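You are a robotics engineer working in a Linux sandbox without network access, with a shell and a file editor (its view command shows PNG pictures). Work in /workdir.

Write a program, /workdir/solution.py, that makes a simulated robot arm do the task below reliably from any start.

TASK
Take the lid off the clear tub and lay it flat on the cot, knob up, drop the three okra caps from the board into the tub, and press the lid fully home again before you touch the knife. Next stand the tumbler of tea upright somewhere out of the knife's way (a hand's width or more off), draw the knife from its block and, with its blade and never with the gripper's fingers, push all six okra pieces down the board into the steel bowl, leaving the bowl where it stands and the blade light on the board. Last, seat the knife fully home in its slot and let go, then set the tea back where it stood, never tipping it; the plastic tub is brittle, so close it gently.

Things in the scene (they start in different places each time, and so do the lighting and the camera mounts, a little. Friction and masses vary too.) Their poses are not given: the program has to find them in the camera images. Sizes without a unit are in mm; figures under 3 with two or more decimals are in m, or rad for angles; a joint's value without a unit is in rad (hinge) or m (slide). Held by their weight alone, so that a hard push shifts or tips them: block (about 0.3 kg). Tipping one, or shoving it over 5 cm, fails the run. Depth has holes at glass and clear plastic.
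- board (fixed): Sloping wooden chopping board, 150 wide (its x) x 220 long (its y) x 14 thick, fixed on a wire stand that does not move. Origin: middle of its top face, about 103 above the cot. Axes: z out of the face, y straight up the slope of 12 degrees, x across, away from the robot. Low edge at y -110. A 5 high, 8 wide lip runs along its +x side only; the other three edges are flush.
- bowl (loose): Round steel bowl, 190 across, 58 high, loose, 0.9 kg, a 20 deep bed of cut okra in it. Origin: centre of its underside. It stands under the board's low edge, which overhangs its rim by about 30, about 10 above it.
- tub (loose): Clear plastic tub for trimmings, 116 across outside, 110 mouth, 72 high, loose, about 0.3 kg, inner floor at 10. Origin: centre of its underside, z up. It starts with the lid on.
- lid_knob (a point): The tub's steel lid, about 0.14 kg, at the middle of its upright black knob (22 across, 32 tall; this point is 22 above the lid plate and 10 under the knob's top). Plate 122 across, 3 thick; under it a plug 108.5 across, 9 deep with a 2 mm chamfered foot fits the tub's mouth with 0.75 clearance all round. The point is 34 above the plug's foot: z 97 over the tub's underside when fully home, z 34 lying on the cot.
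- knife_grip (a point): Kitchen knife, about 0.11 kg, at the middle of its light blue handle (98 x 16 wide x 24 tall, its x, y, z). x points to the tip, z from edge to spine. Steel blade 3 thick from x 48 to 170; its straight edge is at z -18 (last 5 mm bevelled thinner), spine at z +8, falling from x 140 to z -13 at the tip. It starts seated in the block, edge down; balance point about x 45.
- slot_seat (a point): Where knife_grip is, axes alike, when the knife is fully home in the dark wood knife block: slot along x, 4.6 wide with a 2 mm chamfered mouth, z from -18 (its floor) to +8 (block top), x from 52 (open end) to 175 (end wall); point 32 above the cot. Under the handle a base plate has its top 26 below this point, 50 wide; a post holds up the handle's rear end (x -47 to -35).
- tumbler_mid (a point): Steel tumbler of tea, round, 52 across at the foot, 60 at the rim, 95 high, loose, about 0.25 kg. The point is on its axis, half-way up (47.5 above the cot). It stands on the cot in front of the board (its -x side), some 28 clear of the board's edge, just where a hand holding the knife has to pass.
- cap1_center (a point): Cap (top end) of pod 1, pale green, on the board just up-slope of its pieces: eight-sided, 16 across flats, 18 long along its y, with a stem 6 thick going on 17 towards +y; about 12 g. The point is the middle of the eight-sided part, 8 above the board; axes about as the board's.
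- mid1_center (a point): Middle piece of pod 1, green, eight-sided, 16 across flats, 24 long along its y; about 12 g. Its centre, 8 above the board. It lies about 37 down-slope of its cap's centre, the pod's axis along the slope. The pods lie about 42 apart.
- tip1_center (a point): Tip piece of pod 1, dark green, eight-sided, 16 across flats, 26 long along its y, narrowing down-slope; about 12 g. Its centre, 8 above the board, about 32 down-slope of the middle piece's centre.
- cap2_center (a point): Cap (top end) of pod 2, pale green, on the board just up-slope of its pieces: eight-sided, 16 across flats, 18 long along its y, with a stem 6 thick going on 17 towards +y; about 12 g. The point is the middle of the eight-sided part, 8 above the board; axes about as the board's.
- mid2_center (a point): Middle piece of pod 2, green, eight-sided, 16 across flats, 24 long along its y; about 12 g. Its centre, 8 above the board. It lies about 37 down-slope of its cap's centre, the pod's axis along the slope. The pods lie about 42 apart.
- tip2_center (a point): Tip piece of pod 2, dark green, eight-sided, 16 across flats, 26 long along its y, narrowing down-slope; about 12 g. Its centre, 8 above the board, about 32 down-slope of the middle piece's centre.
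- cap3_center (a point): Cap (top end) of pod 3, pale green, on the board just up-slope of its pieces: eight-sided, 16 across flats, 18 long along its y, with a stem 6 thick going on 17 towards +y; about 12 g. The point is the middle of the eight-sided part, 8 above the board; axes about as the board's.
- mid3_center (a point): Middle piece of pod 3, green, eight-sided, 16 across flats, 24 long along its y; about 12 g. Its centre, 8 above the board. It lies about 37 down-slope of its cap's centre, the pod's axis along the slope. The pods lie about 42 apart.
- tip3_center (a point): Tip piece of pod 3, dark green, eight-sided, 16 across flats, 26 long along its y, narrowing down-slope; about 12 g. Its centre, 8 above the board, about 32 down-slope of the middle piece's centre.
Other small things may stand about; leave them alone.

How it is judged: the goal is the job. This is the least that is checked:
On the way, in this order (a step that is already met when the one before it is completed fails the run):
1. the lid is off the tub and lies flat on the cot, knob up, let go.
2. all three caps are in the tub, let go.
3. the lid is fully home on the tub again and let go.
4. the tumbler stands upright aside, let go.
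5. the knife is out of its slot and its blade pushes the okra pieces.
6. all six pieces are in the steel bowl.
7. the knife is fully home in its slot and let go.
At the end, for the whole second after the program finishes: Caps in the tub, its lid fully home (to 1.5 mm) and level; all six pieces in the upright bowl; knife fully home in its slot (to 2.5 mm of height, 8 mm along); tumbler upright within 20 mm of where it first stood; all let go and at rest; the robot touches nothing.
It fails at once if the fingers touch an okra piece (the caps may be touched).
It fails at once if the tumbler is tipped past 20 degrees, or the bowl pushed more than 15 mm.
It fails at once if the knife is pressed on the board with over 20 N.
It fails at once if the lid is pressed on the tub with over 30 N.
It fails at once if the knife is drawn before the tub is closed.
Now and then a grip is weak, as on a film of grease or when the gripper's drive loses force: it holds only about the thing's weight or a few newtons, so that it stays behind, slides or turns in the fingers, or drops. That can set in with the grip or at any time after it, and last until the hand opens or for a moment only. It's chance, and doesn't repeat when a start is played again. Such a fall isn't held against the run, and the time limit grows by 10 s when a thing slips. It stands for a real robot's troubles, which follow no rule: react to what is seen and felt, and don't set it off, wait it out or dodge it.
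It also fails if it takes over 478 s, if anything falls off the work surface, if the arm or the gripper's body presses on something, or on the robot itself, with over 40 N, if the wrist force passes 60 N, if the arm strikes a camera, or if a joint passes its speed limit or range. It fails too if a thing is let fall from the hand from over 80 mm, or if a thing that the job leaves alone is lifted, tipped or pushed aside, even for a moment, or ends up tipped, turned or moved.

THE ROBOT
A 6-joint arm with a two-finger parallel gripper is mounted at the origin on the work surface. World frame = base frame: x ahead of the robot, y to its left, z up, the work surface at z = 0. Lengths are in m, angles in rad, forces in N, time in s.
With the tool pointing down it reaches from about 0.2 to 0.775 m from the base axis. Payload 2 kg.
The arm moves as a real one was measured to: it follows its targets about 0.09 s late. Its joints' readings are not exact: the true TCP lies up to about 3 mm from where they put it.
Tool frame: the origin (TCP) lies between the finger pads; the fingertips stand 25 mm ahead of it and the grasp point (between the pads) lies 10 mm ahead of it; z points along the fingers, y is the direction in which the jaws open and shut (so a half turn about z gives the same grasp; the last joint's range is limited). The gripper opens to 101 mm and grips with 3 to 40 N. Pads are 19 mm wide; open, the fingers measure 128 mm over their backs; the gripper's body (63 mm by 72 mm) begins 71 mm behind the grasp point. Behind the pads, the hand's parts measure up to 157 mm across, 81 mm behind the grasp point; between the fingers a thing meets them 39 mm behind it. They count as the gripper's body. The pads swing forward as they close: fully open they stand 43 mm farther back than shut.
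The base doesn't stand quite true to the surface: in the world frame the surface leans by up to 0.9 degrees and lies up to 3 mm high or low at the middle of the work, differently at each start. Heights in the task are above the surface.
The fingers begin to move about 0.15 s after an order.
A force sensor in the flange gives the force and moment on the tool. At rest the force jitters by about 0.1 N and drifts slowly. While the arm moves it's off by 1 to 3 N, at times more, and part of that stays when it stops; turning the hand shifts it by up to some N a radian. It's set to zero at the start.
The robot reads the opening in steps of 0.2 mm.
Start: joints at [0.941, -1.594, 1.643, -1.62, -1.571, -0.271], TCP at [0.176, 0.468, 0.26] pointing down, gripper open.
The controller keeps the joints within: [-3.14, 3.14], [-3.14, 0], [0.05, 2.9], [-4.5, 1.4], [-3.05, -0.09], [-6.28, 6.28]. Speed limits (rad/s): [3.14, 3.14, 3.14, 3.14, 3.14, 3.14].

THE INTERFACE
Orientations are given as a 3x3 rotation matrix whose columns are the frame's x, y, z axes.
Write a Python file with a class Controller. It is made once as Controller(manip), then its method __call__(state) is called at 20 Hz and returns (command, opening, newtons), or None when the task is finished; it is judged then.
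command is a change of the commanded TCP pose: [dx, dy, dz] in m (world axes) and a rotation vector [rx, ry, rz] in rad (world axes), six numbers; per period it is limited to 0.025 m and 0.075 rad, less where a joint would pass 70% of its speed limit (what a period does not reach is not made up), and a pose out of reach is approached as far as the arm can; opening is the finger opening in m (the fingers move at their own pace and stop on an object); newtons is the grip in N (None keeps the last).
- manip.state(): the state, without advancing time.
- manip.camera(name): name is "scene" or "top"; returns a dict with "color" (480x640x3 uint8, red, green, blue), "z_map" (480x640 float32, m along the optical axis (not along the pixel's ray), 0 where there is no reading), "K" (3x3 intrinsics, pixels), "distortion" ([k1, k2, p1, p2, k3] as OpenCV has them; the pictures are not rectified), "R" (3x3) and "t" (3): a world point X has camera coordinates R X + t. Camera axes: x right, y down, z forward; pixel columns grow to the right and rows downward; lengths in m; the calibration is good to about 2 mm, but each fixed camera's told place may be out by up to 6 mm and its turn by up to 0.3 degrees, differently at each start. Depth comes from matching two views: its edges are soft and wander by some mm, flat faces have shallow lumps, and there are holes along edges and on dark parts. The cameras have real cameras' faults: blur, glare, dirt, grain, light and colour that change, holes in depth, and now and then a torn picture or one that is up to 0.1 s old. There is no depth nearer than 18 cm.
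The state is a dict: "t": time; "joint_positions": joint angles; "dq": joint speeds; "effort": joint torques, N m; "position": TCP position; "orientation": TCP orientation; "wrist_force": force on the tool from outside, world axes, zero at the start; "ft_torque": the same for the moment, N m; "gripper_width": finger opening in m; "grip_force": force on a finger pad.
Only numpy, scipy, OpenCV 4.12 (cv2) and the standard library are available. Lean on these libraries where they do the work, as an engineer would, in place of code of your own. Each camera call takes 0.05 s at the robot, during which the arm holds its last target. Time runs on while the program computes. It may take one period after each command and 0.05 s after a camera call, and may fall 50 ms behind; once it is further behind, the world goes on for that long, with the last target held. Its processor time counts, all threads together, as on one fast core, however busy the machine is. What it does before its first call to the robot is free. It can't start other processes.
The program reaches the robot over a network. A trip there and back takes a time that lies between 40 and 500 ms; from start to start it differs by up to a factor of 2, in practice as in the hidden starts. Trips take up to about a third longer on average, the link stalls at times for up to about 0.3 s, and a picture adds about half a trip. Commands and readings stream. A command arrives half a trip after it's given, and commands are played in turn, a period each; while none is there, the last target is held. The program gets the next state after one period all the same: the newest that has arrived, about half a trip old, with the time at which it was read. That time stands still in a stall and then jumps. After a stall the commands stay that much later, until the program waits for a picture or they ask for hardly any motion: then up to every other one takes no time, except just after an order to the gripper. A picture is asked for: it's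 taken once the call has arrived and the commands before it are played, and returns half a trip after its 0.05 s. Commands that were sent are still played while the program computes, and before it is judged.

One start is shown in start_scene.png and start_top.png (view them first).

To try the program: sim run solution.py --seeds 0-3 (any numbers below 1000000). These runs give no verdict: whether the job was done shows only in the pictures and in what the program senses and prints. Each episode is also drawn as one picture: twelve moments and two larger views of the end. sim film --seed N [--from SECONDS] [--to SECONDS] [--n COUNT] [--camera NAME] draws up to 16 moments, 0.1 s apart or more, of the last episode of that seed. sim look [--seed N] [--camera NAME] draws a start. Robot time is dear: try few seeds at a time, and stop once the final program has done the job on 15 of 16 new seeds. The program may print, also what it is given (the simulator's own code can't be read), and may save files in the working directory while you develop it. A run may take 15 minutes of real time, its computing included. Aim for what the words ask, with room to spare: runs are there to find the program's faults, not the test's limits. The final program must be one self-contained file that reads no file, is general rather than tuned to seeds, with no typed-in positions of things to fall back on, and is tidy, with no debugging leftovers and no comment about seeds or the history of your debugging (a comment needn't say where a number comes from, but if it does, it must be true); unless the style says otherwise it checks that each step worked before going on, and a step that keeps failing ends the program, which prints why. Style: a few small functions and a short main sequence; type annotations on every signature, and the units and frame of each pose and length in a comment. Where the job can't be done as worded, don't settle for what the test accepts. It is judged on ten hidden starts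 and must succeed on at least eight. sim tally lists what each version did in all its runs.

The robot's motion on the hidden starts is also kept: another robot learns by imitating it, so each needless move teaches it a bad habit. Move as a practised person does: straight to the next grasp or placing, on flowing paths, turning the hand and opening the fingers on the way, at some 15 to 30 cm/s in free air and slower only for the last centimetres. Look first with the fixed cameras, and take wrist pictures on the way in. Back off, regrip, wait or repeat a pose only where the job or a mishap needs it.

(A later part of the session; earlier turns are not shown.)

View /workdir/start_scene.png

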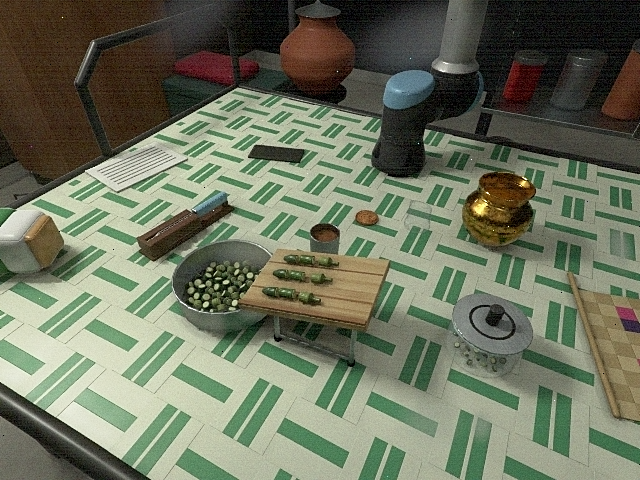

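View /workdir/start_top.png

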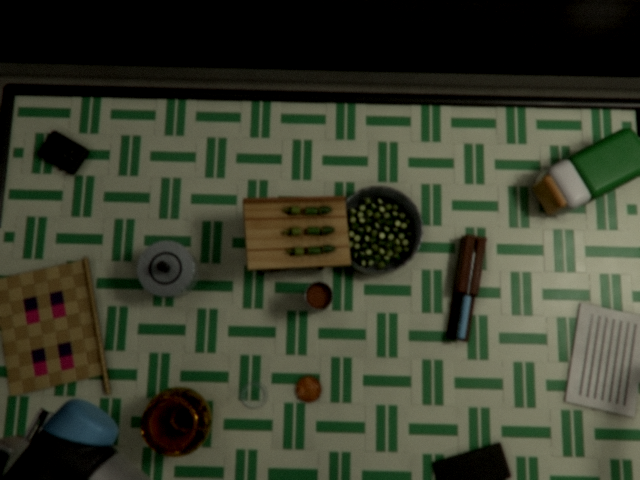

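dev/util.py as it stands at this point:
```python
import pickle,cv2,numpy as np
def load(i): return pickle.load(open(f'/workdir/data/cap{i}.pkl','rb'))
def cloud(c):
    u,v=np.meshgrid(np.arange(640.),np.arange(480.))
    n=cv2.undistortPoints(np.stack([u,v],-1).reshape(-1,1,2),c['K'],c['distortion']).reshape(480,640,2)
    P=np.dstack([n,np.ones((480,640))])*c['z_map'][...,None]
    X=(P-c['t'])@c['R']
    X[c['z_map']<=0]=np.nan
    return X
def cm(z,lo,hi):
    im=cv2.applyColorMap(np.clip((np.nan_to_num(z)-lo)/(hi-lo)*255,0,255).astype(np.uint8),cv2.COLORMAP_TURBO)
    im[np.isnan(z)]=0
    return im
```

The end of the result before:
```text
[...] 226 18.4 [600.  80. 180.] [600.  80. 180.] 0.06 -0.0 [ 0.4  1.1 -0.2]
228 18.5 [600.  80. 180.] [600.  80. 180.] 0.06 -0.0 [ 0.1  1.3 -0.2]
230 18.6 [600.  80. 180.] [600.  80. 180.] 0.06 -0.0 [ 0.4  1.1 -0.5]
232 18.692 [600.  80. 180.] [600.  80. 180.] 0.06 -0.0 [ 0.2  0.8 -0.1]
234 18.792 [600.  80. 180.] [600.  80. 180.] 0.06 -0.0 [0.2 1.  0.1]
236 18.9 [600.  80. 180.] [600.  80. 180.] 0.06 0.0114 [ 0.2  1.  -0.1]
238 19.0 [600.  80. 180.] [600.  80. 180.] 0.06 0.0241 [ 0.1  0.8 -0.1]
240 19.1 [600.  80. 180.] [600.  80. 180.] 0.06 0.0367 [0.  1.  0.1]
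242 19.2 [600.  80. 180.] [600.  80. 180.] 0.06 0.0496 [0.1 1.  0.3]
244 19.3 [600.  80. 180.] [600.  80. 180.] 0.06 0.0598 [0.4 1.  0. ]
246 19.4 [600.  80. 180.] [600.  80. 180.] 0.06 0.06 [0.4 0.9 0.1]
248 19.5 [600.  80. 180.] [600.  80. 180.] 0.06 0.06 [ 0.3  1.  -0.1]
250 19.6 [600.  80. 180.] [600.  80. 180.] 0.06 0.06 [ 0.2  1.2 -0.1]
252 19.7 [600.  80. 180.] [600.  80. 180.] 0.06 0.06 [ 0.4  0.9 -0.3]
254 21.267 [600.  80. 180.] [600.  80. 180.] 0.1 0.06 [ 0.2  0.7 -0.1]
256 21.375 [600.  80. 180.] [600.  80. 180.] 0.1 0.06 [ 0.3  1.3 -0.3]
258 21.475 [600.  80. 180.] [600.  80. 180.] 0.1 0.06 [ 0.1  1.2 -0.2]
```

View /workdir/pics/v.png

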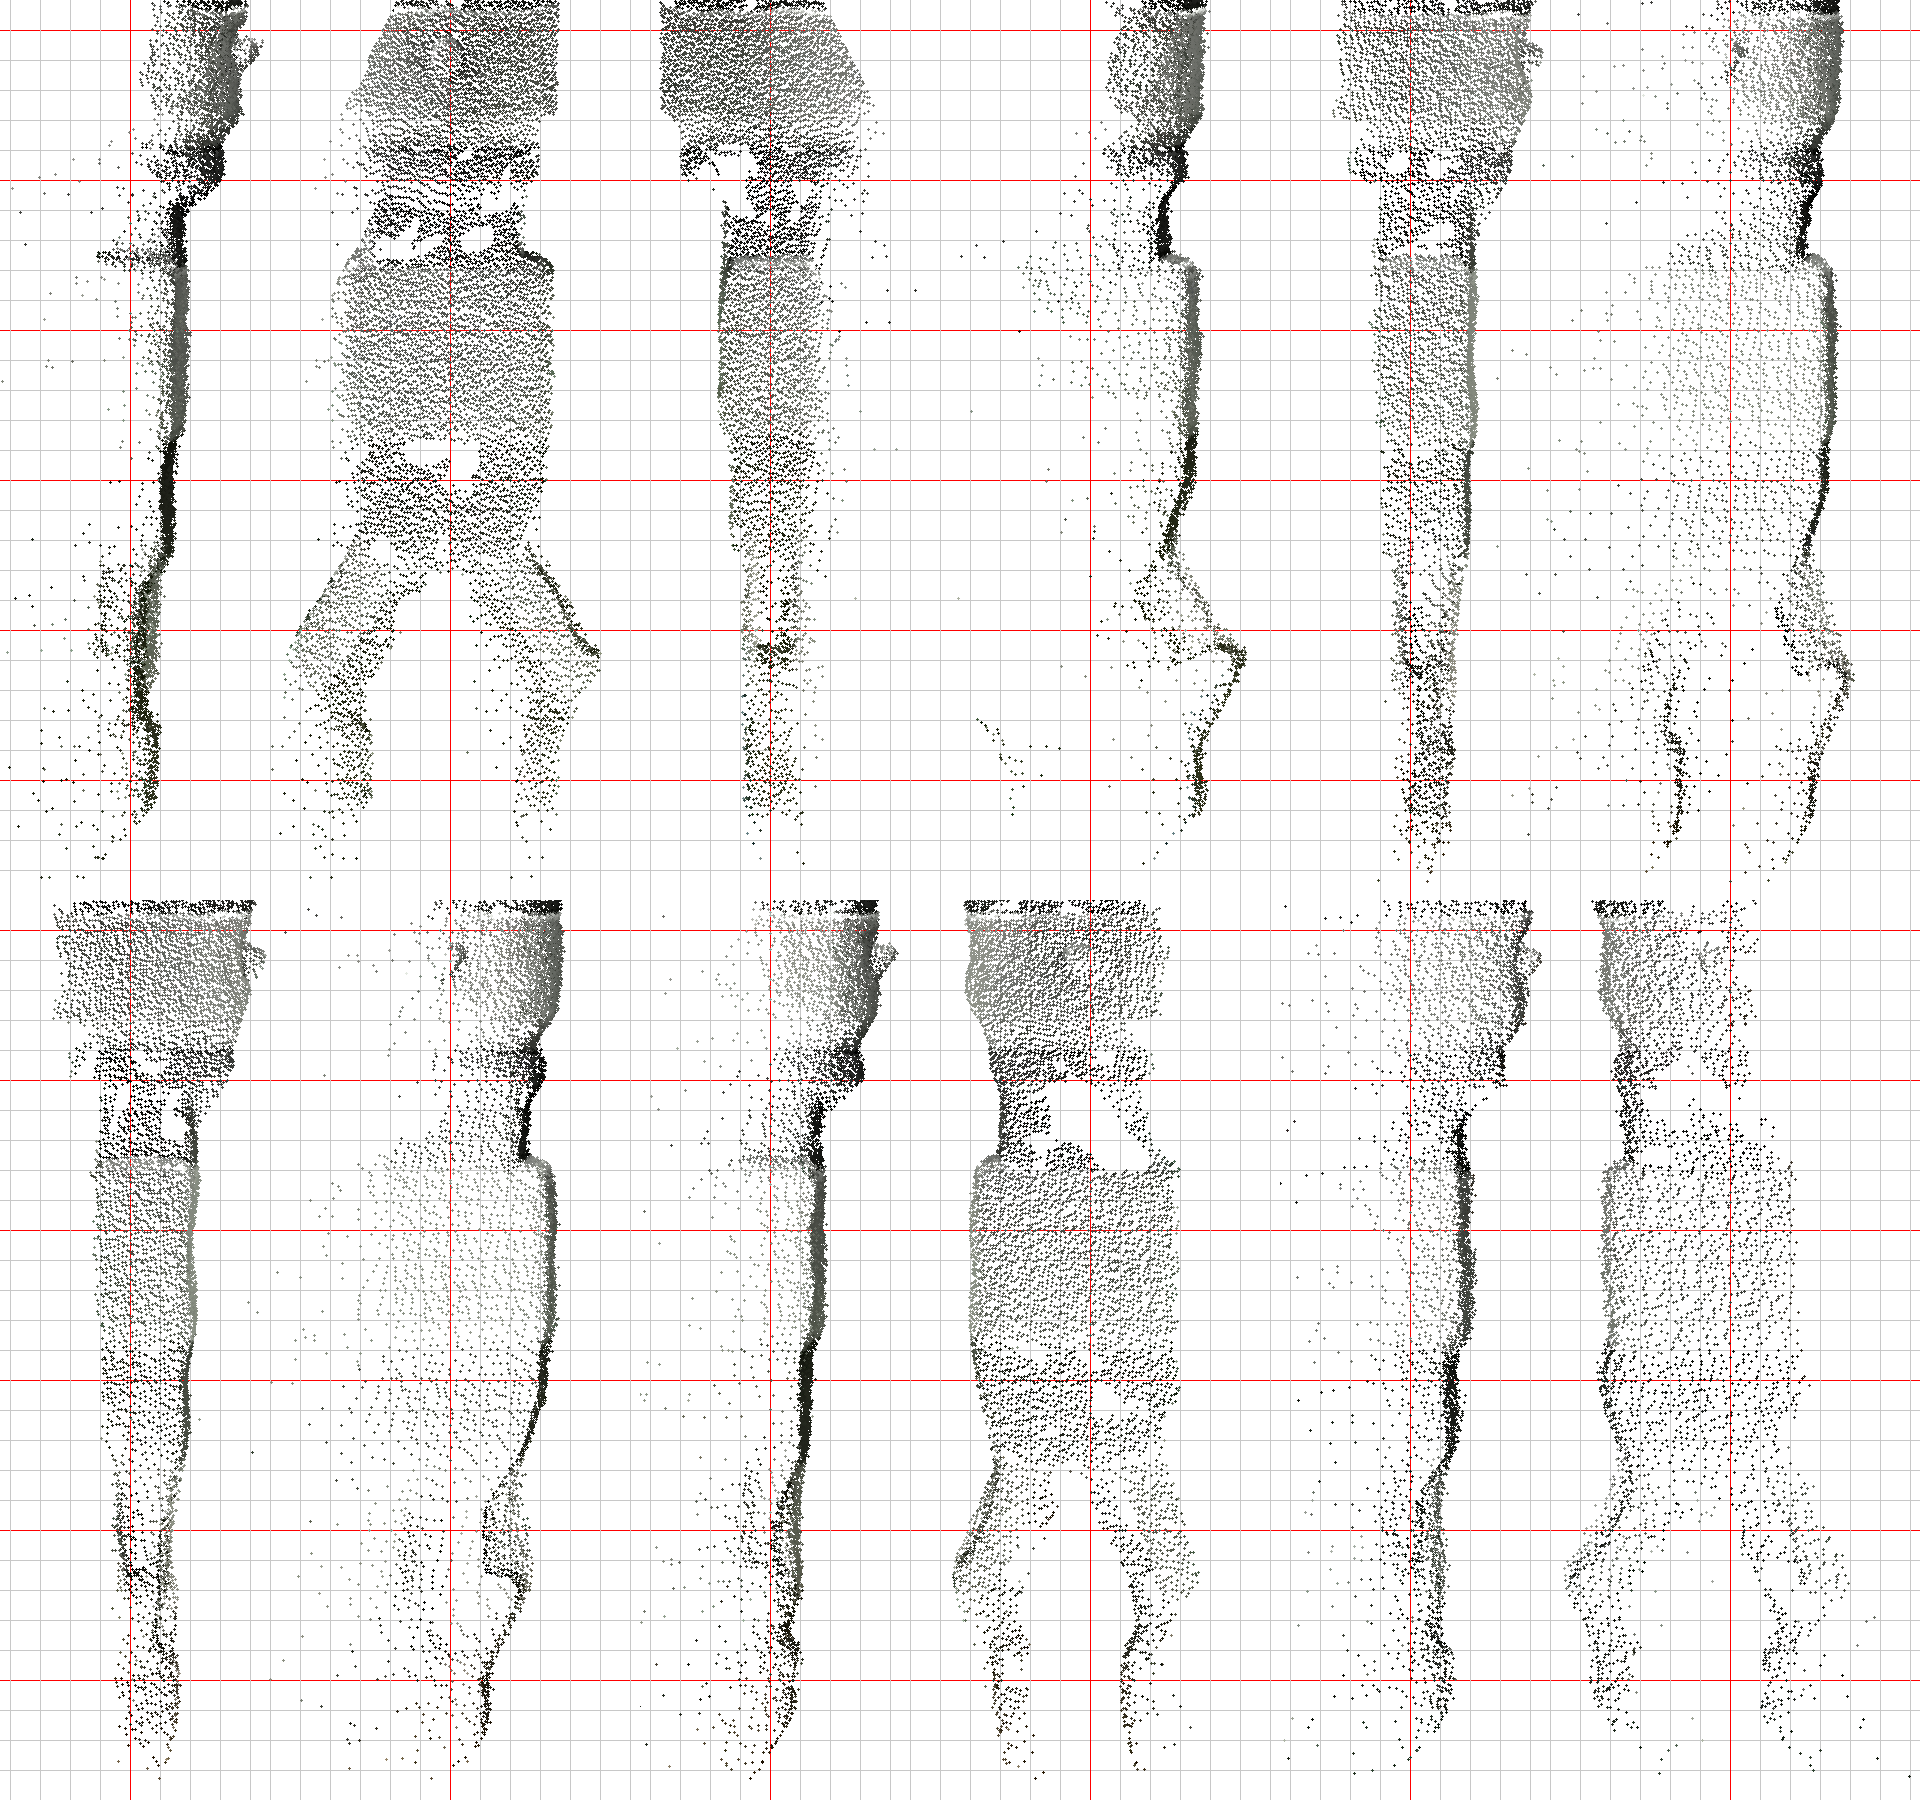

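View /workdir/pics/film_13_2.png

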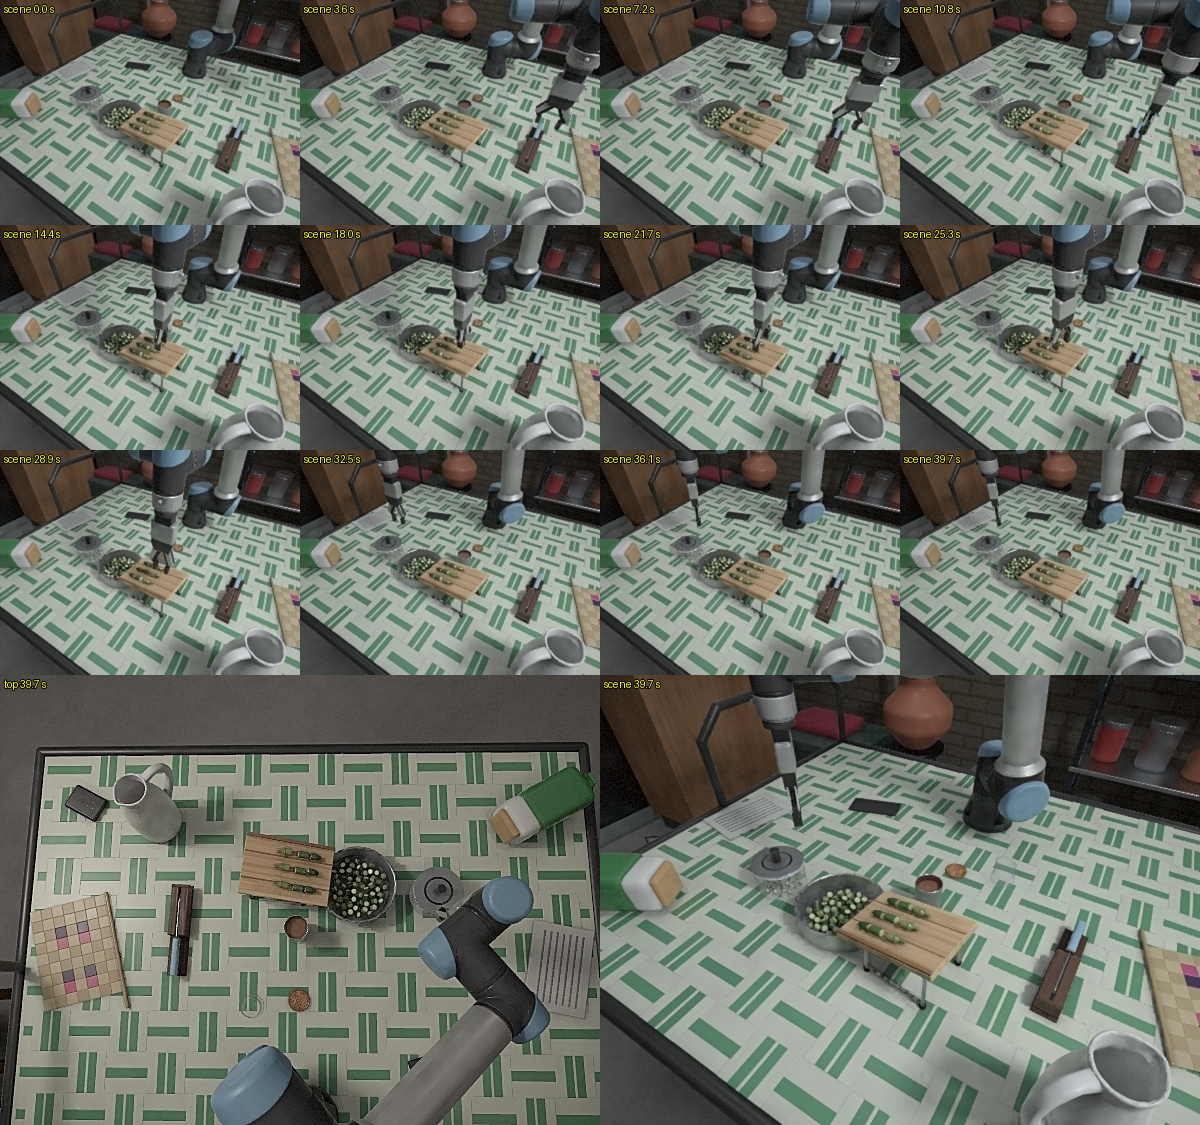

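```bash
cd /workdir/dev; cat > v4.py <<'E'
from util import *
np.set_printoptions(precision=2,suppress=True,linewidth=150)
def plane(X):
    P=X[::3,::3].reshape(-1,3);P=P[(abs(P[:,0]-.5)<.32)&(abs(P[:,1])<.5)&(abs(P[:,2])<.03)]
    A=np.c_[P[:,:2]-[.5,0],np.ones(len(P))];k=np.ones(len(P),bool)
    for t in(.012,.007,.005,.005):
        c=np.linalg.lstsq(A[k],P[k,2],rcond=None)[0];k=abs(A@c-P[:,2])<t
    return np.r_[np.degrees(c[:2]),c[2]*1e3,np.std((A@c-P[:,2])[k])*1e3]
ims=[]
for i in range(12):
    d=load(i)
    print(i,*[plane(cloud(d[c][k])) for c in('top','scene') for k in(0,1)])
    im=d['scene'][0]['color'][210:350,220:440,::-1]
    ims.append(cv2.resize(im,None,fx=3,fy=3,interpolation=cv2.INTER_CUBIC))
cv2.imwrite('../pics/v.png',np.vstack([np.hstack(ims[i:i+3]) for i in(0,3,6,9)]))
E
python3 v4.py; cd ..; sim look --seed 3 --camera top
```

View /workdir/pics/v.png

```text
0 [-0.19  0.48  3.8   2.46] [-0.2   0.46  4.03  2.47] [-0.16  0.71  7.18  1.7 ] [-0.17  0.71  7.09  1.67]
1 [-0.53 -0.08 -0.18  2.49] [-0.53 -0.08 -0.14  2.5 ] [-0.76 -0.21  9.34  1.69] [-0.77 -0.21  9.33  1.71]
2 [ 0.75 -0.    5.11  2.49] [0.7  0.01 5.31 2.49] [ 0.88  0.15 -4.37  1.68] [ 0.88  0.15 -4.38  1.68]
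3 [-0.75  0.25 -5.34  2.46] [-0.74  0.26 -5.34  2.5 ] [-0.66  0.05 -1.67  1.71] [-0.65  0.06 -1.73  1.72]
4 [ 0.15  0.68 -2.67  2.47] [ 0.11  0.67 -2.65  2.47] [0.01 0.82 3.16 1.69] [0.01 0.81 3.21 1.66]
5 [-0.09  0.79 -4.05  2.47] [-0.11  0.77 -4.14  2.49] [-0.15  0.6   2.37  1.76] [-0.14  0.6   2.29  1.75]
6 [0.55 0.67 2.3  2.45] [0.56 0.69 2.29 2.48] [0.19 0.76 3.06 1.64] [0.2  0.76 3.07 1.63]
7 [-0.54 -0.    6.23  2.47] [-0.52  0.    6.2   2.44] [-0.6   0.23  5.79  1.7 ] [-0.59  0.23  5.83  1.77]
8 [-0.34 -0.17  1.88  2.5 ] [-0.33 -0.16  1.9   2.52] [-0.16 -0.35 -0.19  1.73] [-0.17 -0.33 -0.15  1.73]
9 [-0.5  -0.32 -1.93  2.48] [-0.6  -0.37 -2.13  2.49] [-0.56 -0.08  0.6   1.74] [-0.56 -0.07  0.58  1.7 ]
10 [ 0.19 -0.26 -6.64  2.51] [ 0.17 -0.24 -6.54  2.5 ] [ 0.14 -0.37 -1.65  1.74] [ 0.15 -0.35 -1.68  1.71]
11 [-0.79  0.59 -1.27  2.48] [-0.8   0.59 -1.31  2.48] [-0.51  0.46  2.34  1.68] [-0.51  0.47  2.34  1.69]
picture: /workdir/pics/look_1.png
```

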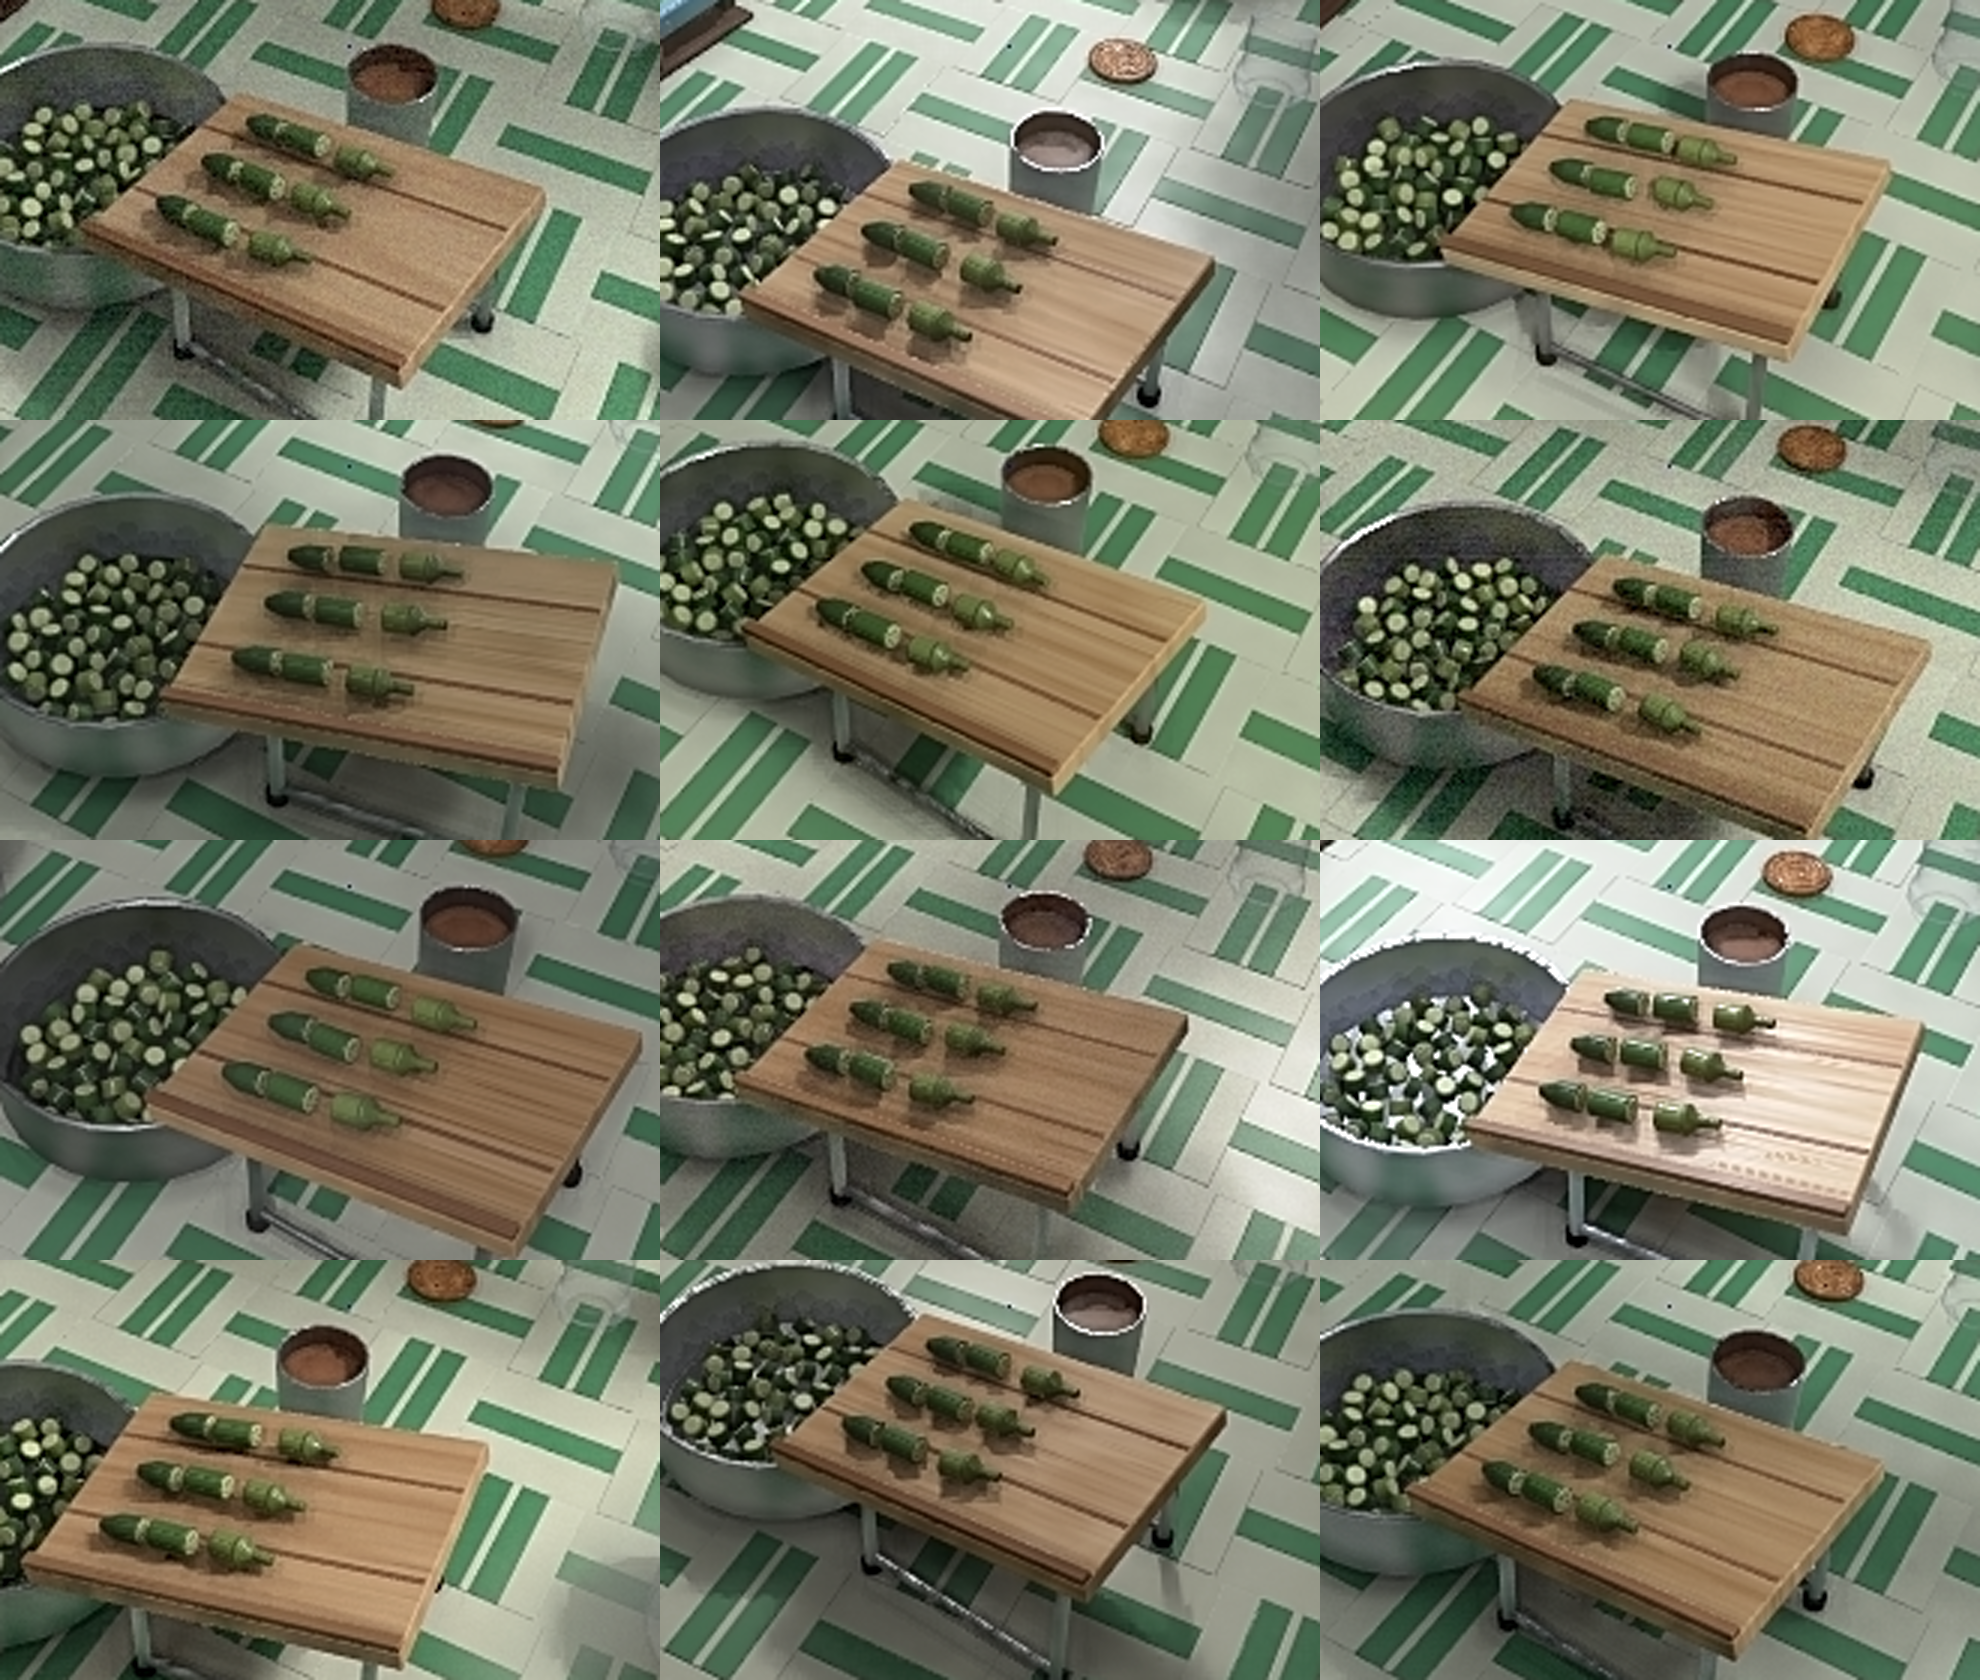

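```bash
cd /workdir/dev; cat > v5.py <<'E'
from util import *
# torn frames: row-wise disagreement between frames
for i in range(12):
    d=load(i)
    for c in('scene','top'):
        g=[cv2.GaussianBlur(cv2.cvtColor(f['color'],cv2.COLOR_RGB2GRAY).astype(np.float32),(0,0),1.2) for f in d[c]]
        m=[x.mean() for x in g]
        g=[x/x.mean() for x in g]
        r=[np.abs(g[a]-g[b]).mean(1) for a,b in((0,1),(1,2),(0,2))]
        z=[f['z_map'] for f in d[c]]
        print(i,c,np.round(m),[(round(float(x.max()),3),int(x.argmax())) for x in r],[round(float((x==0).mean()),3) for x in z], np.round(cv2.phaseCorrelate(g[0],g[1])[0],2))
E
python3 v5.py
```

View /workdir/pics/look_1.png

```text
0 scene [117. 117. 115.] [(0.056, 43), (0.217, 287), (0.224, 287)] [0.099, 0.105, 0.101] [-0.01  0.  ]
0 top [100. 100.  95.] [(0.006, 91), (0.014, 85), (0.013, 85)] [0.037, 0.036, 0.038] [ 0. -0.]
1 scene [117. 116. 116.] [(0.115, 299), (0.11, 201), (0.146, 243)] [0.087, 0.088, 0.093] [0. 0.]
1 top [81. 80. 80.] [(0.162, 372), (0.137, 395), (0.07, 349)] [0.061, 0.064, 0.065] [0. 0.]
2 scene [112. 112. 112.] [(0.046, 342), (0.049, 263), (0.067, 289)] [0.089, 0.09, 0.091] [0. 0.]
2 top [88. 88. 76.] [(0.011, 168), (0.044, 9), (0.043, 0)] [0.049, 0.048, 0.048] [0. 0.]
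3 scene [107. 107. 107.] [(0.003, 269), (0.003, 89), (0.006, 269)] [0.098, 0.096, 0.096] [-0.  0.]
3 top [ 76.  74. 108.] [(0.011, 62), (0.112, 83), (0.106, 83)] [0.068, 0.067, 0.057] [-0.   -0.01]
4 scene [104. 104. 104.] [(0.018, 245), (0.018, 283), (0.035, 267)] [0.105, 0.102, 0.106] [0. 0.]
4 top [ 81. 127.  80.] [(0.132, 86), (0.133, 85), (0.059, 127)] [0.042, 0.033, 0.043] [0. 0.]
5 scene [103. 103. 103.] [(0.056, 36), (0.048, 52), (0.068, 33)] [0.118, 0.118, 0.117] [-0.01 -0.02]
5 top [122.  78. 198.] [(0.124, 86), (0.288, 396), (0.222, 395)] [0.035, 0.049, 0.031] [-0.   -0.02]
6 scene [92. 92. 92.] [(0.003, 469), (0.003, 479), (0.005, 479)] [0.088, 0.084, 0.087] [-0.  0.]
6 top [93. 93. 93.] [(0.006, 0), (0.015, 168), (0.014, 175)] [0.037, 0.039, 0.039] [0.01 0.01]
7 scene [110. 110. 110.] [(0.024, 28), (0.018, 63), (0.023, 63)] [0.087, 0.086, 0.088] [-0.    0.01]
7 top [64. 99. 84.] [(0.178, 404), (0.125, 369), (0.144, 444)] [0.066, 0.061, 0.059] [0.01 0.  ]
8 scene [123. 123. 123.] [(0.001, 0), (0.001, 0), (0.001, 0)] [0.109, 0.111, 0.107] [0. 0.]
8 top [43. 55. 67.] [(0.321, 357), (0.254, 273), (0.3, 312)] [0.081, 0.077, 0.07] [0.03 0.  ]
9 scene [116. 116. 116.] [(0.01, 56), (0.01, 63), (0.009, 117)] [0.102, 0.097, 0.096] [-0. -0.]
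9 top [185. 159. 159.] [(0.096, 213), (0.022, 95), (0.095, 212)] [0.03, 0.03, 0.029] [ 0.02 -0.05]
10 scene [88. 88. 88.] [(0.002, 0), (0.002, 0), (0.002, 0)] [0.106, 0.107, 0.104] [-0. -0.]
10 top [ 89. 162. 174.] [(0.503, 479), (0.369, 156), (0.399, 479)] [0.037, 0.032, 0.032] [-0.01 -0.01]
11 scene [104. 104. 104.] [(0.009, 43), (0.009, 10), (0.011, 10)] [0.104, 0.106, 0.105] [-0.  0.]
11 top [132. 108.  75.] [(0.047, 458), (0.085, 40), (0.127, 457)] [0.034, 0.035, 0.054] [-0.01 -0.02]
```

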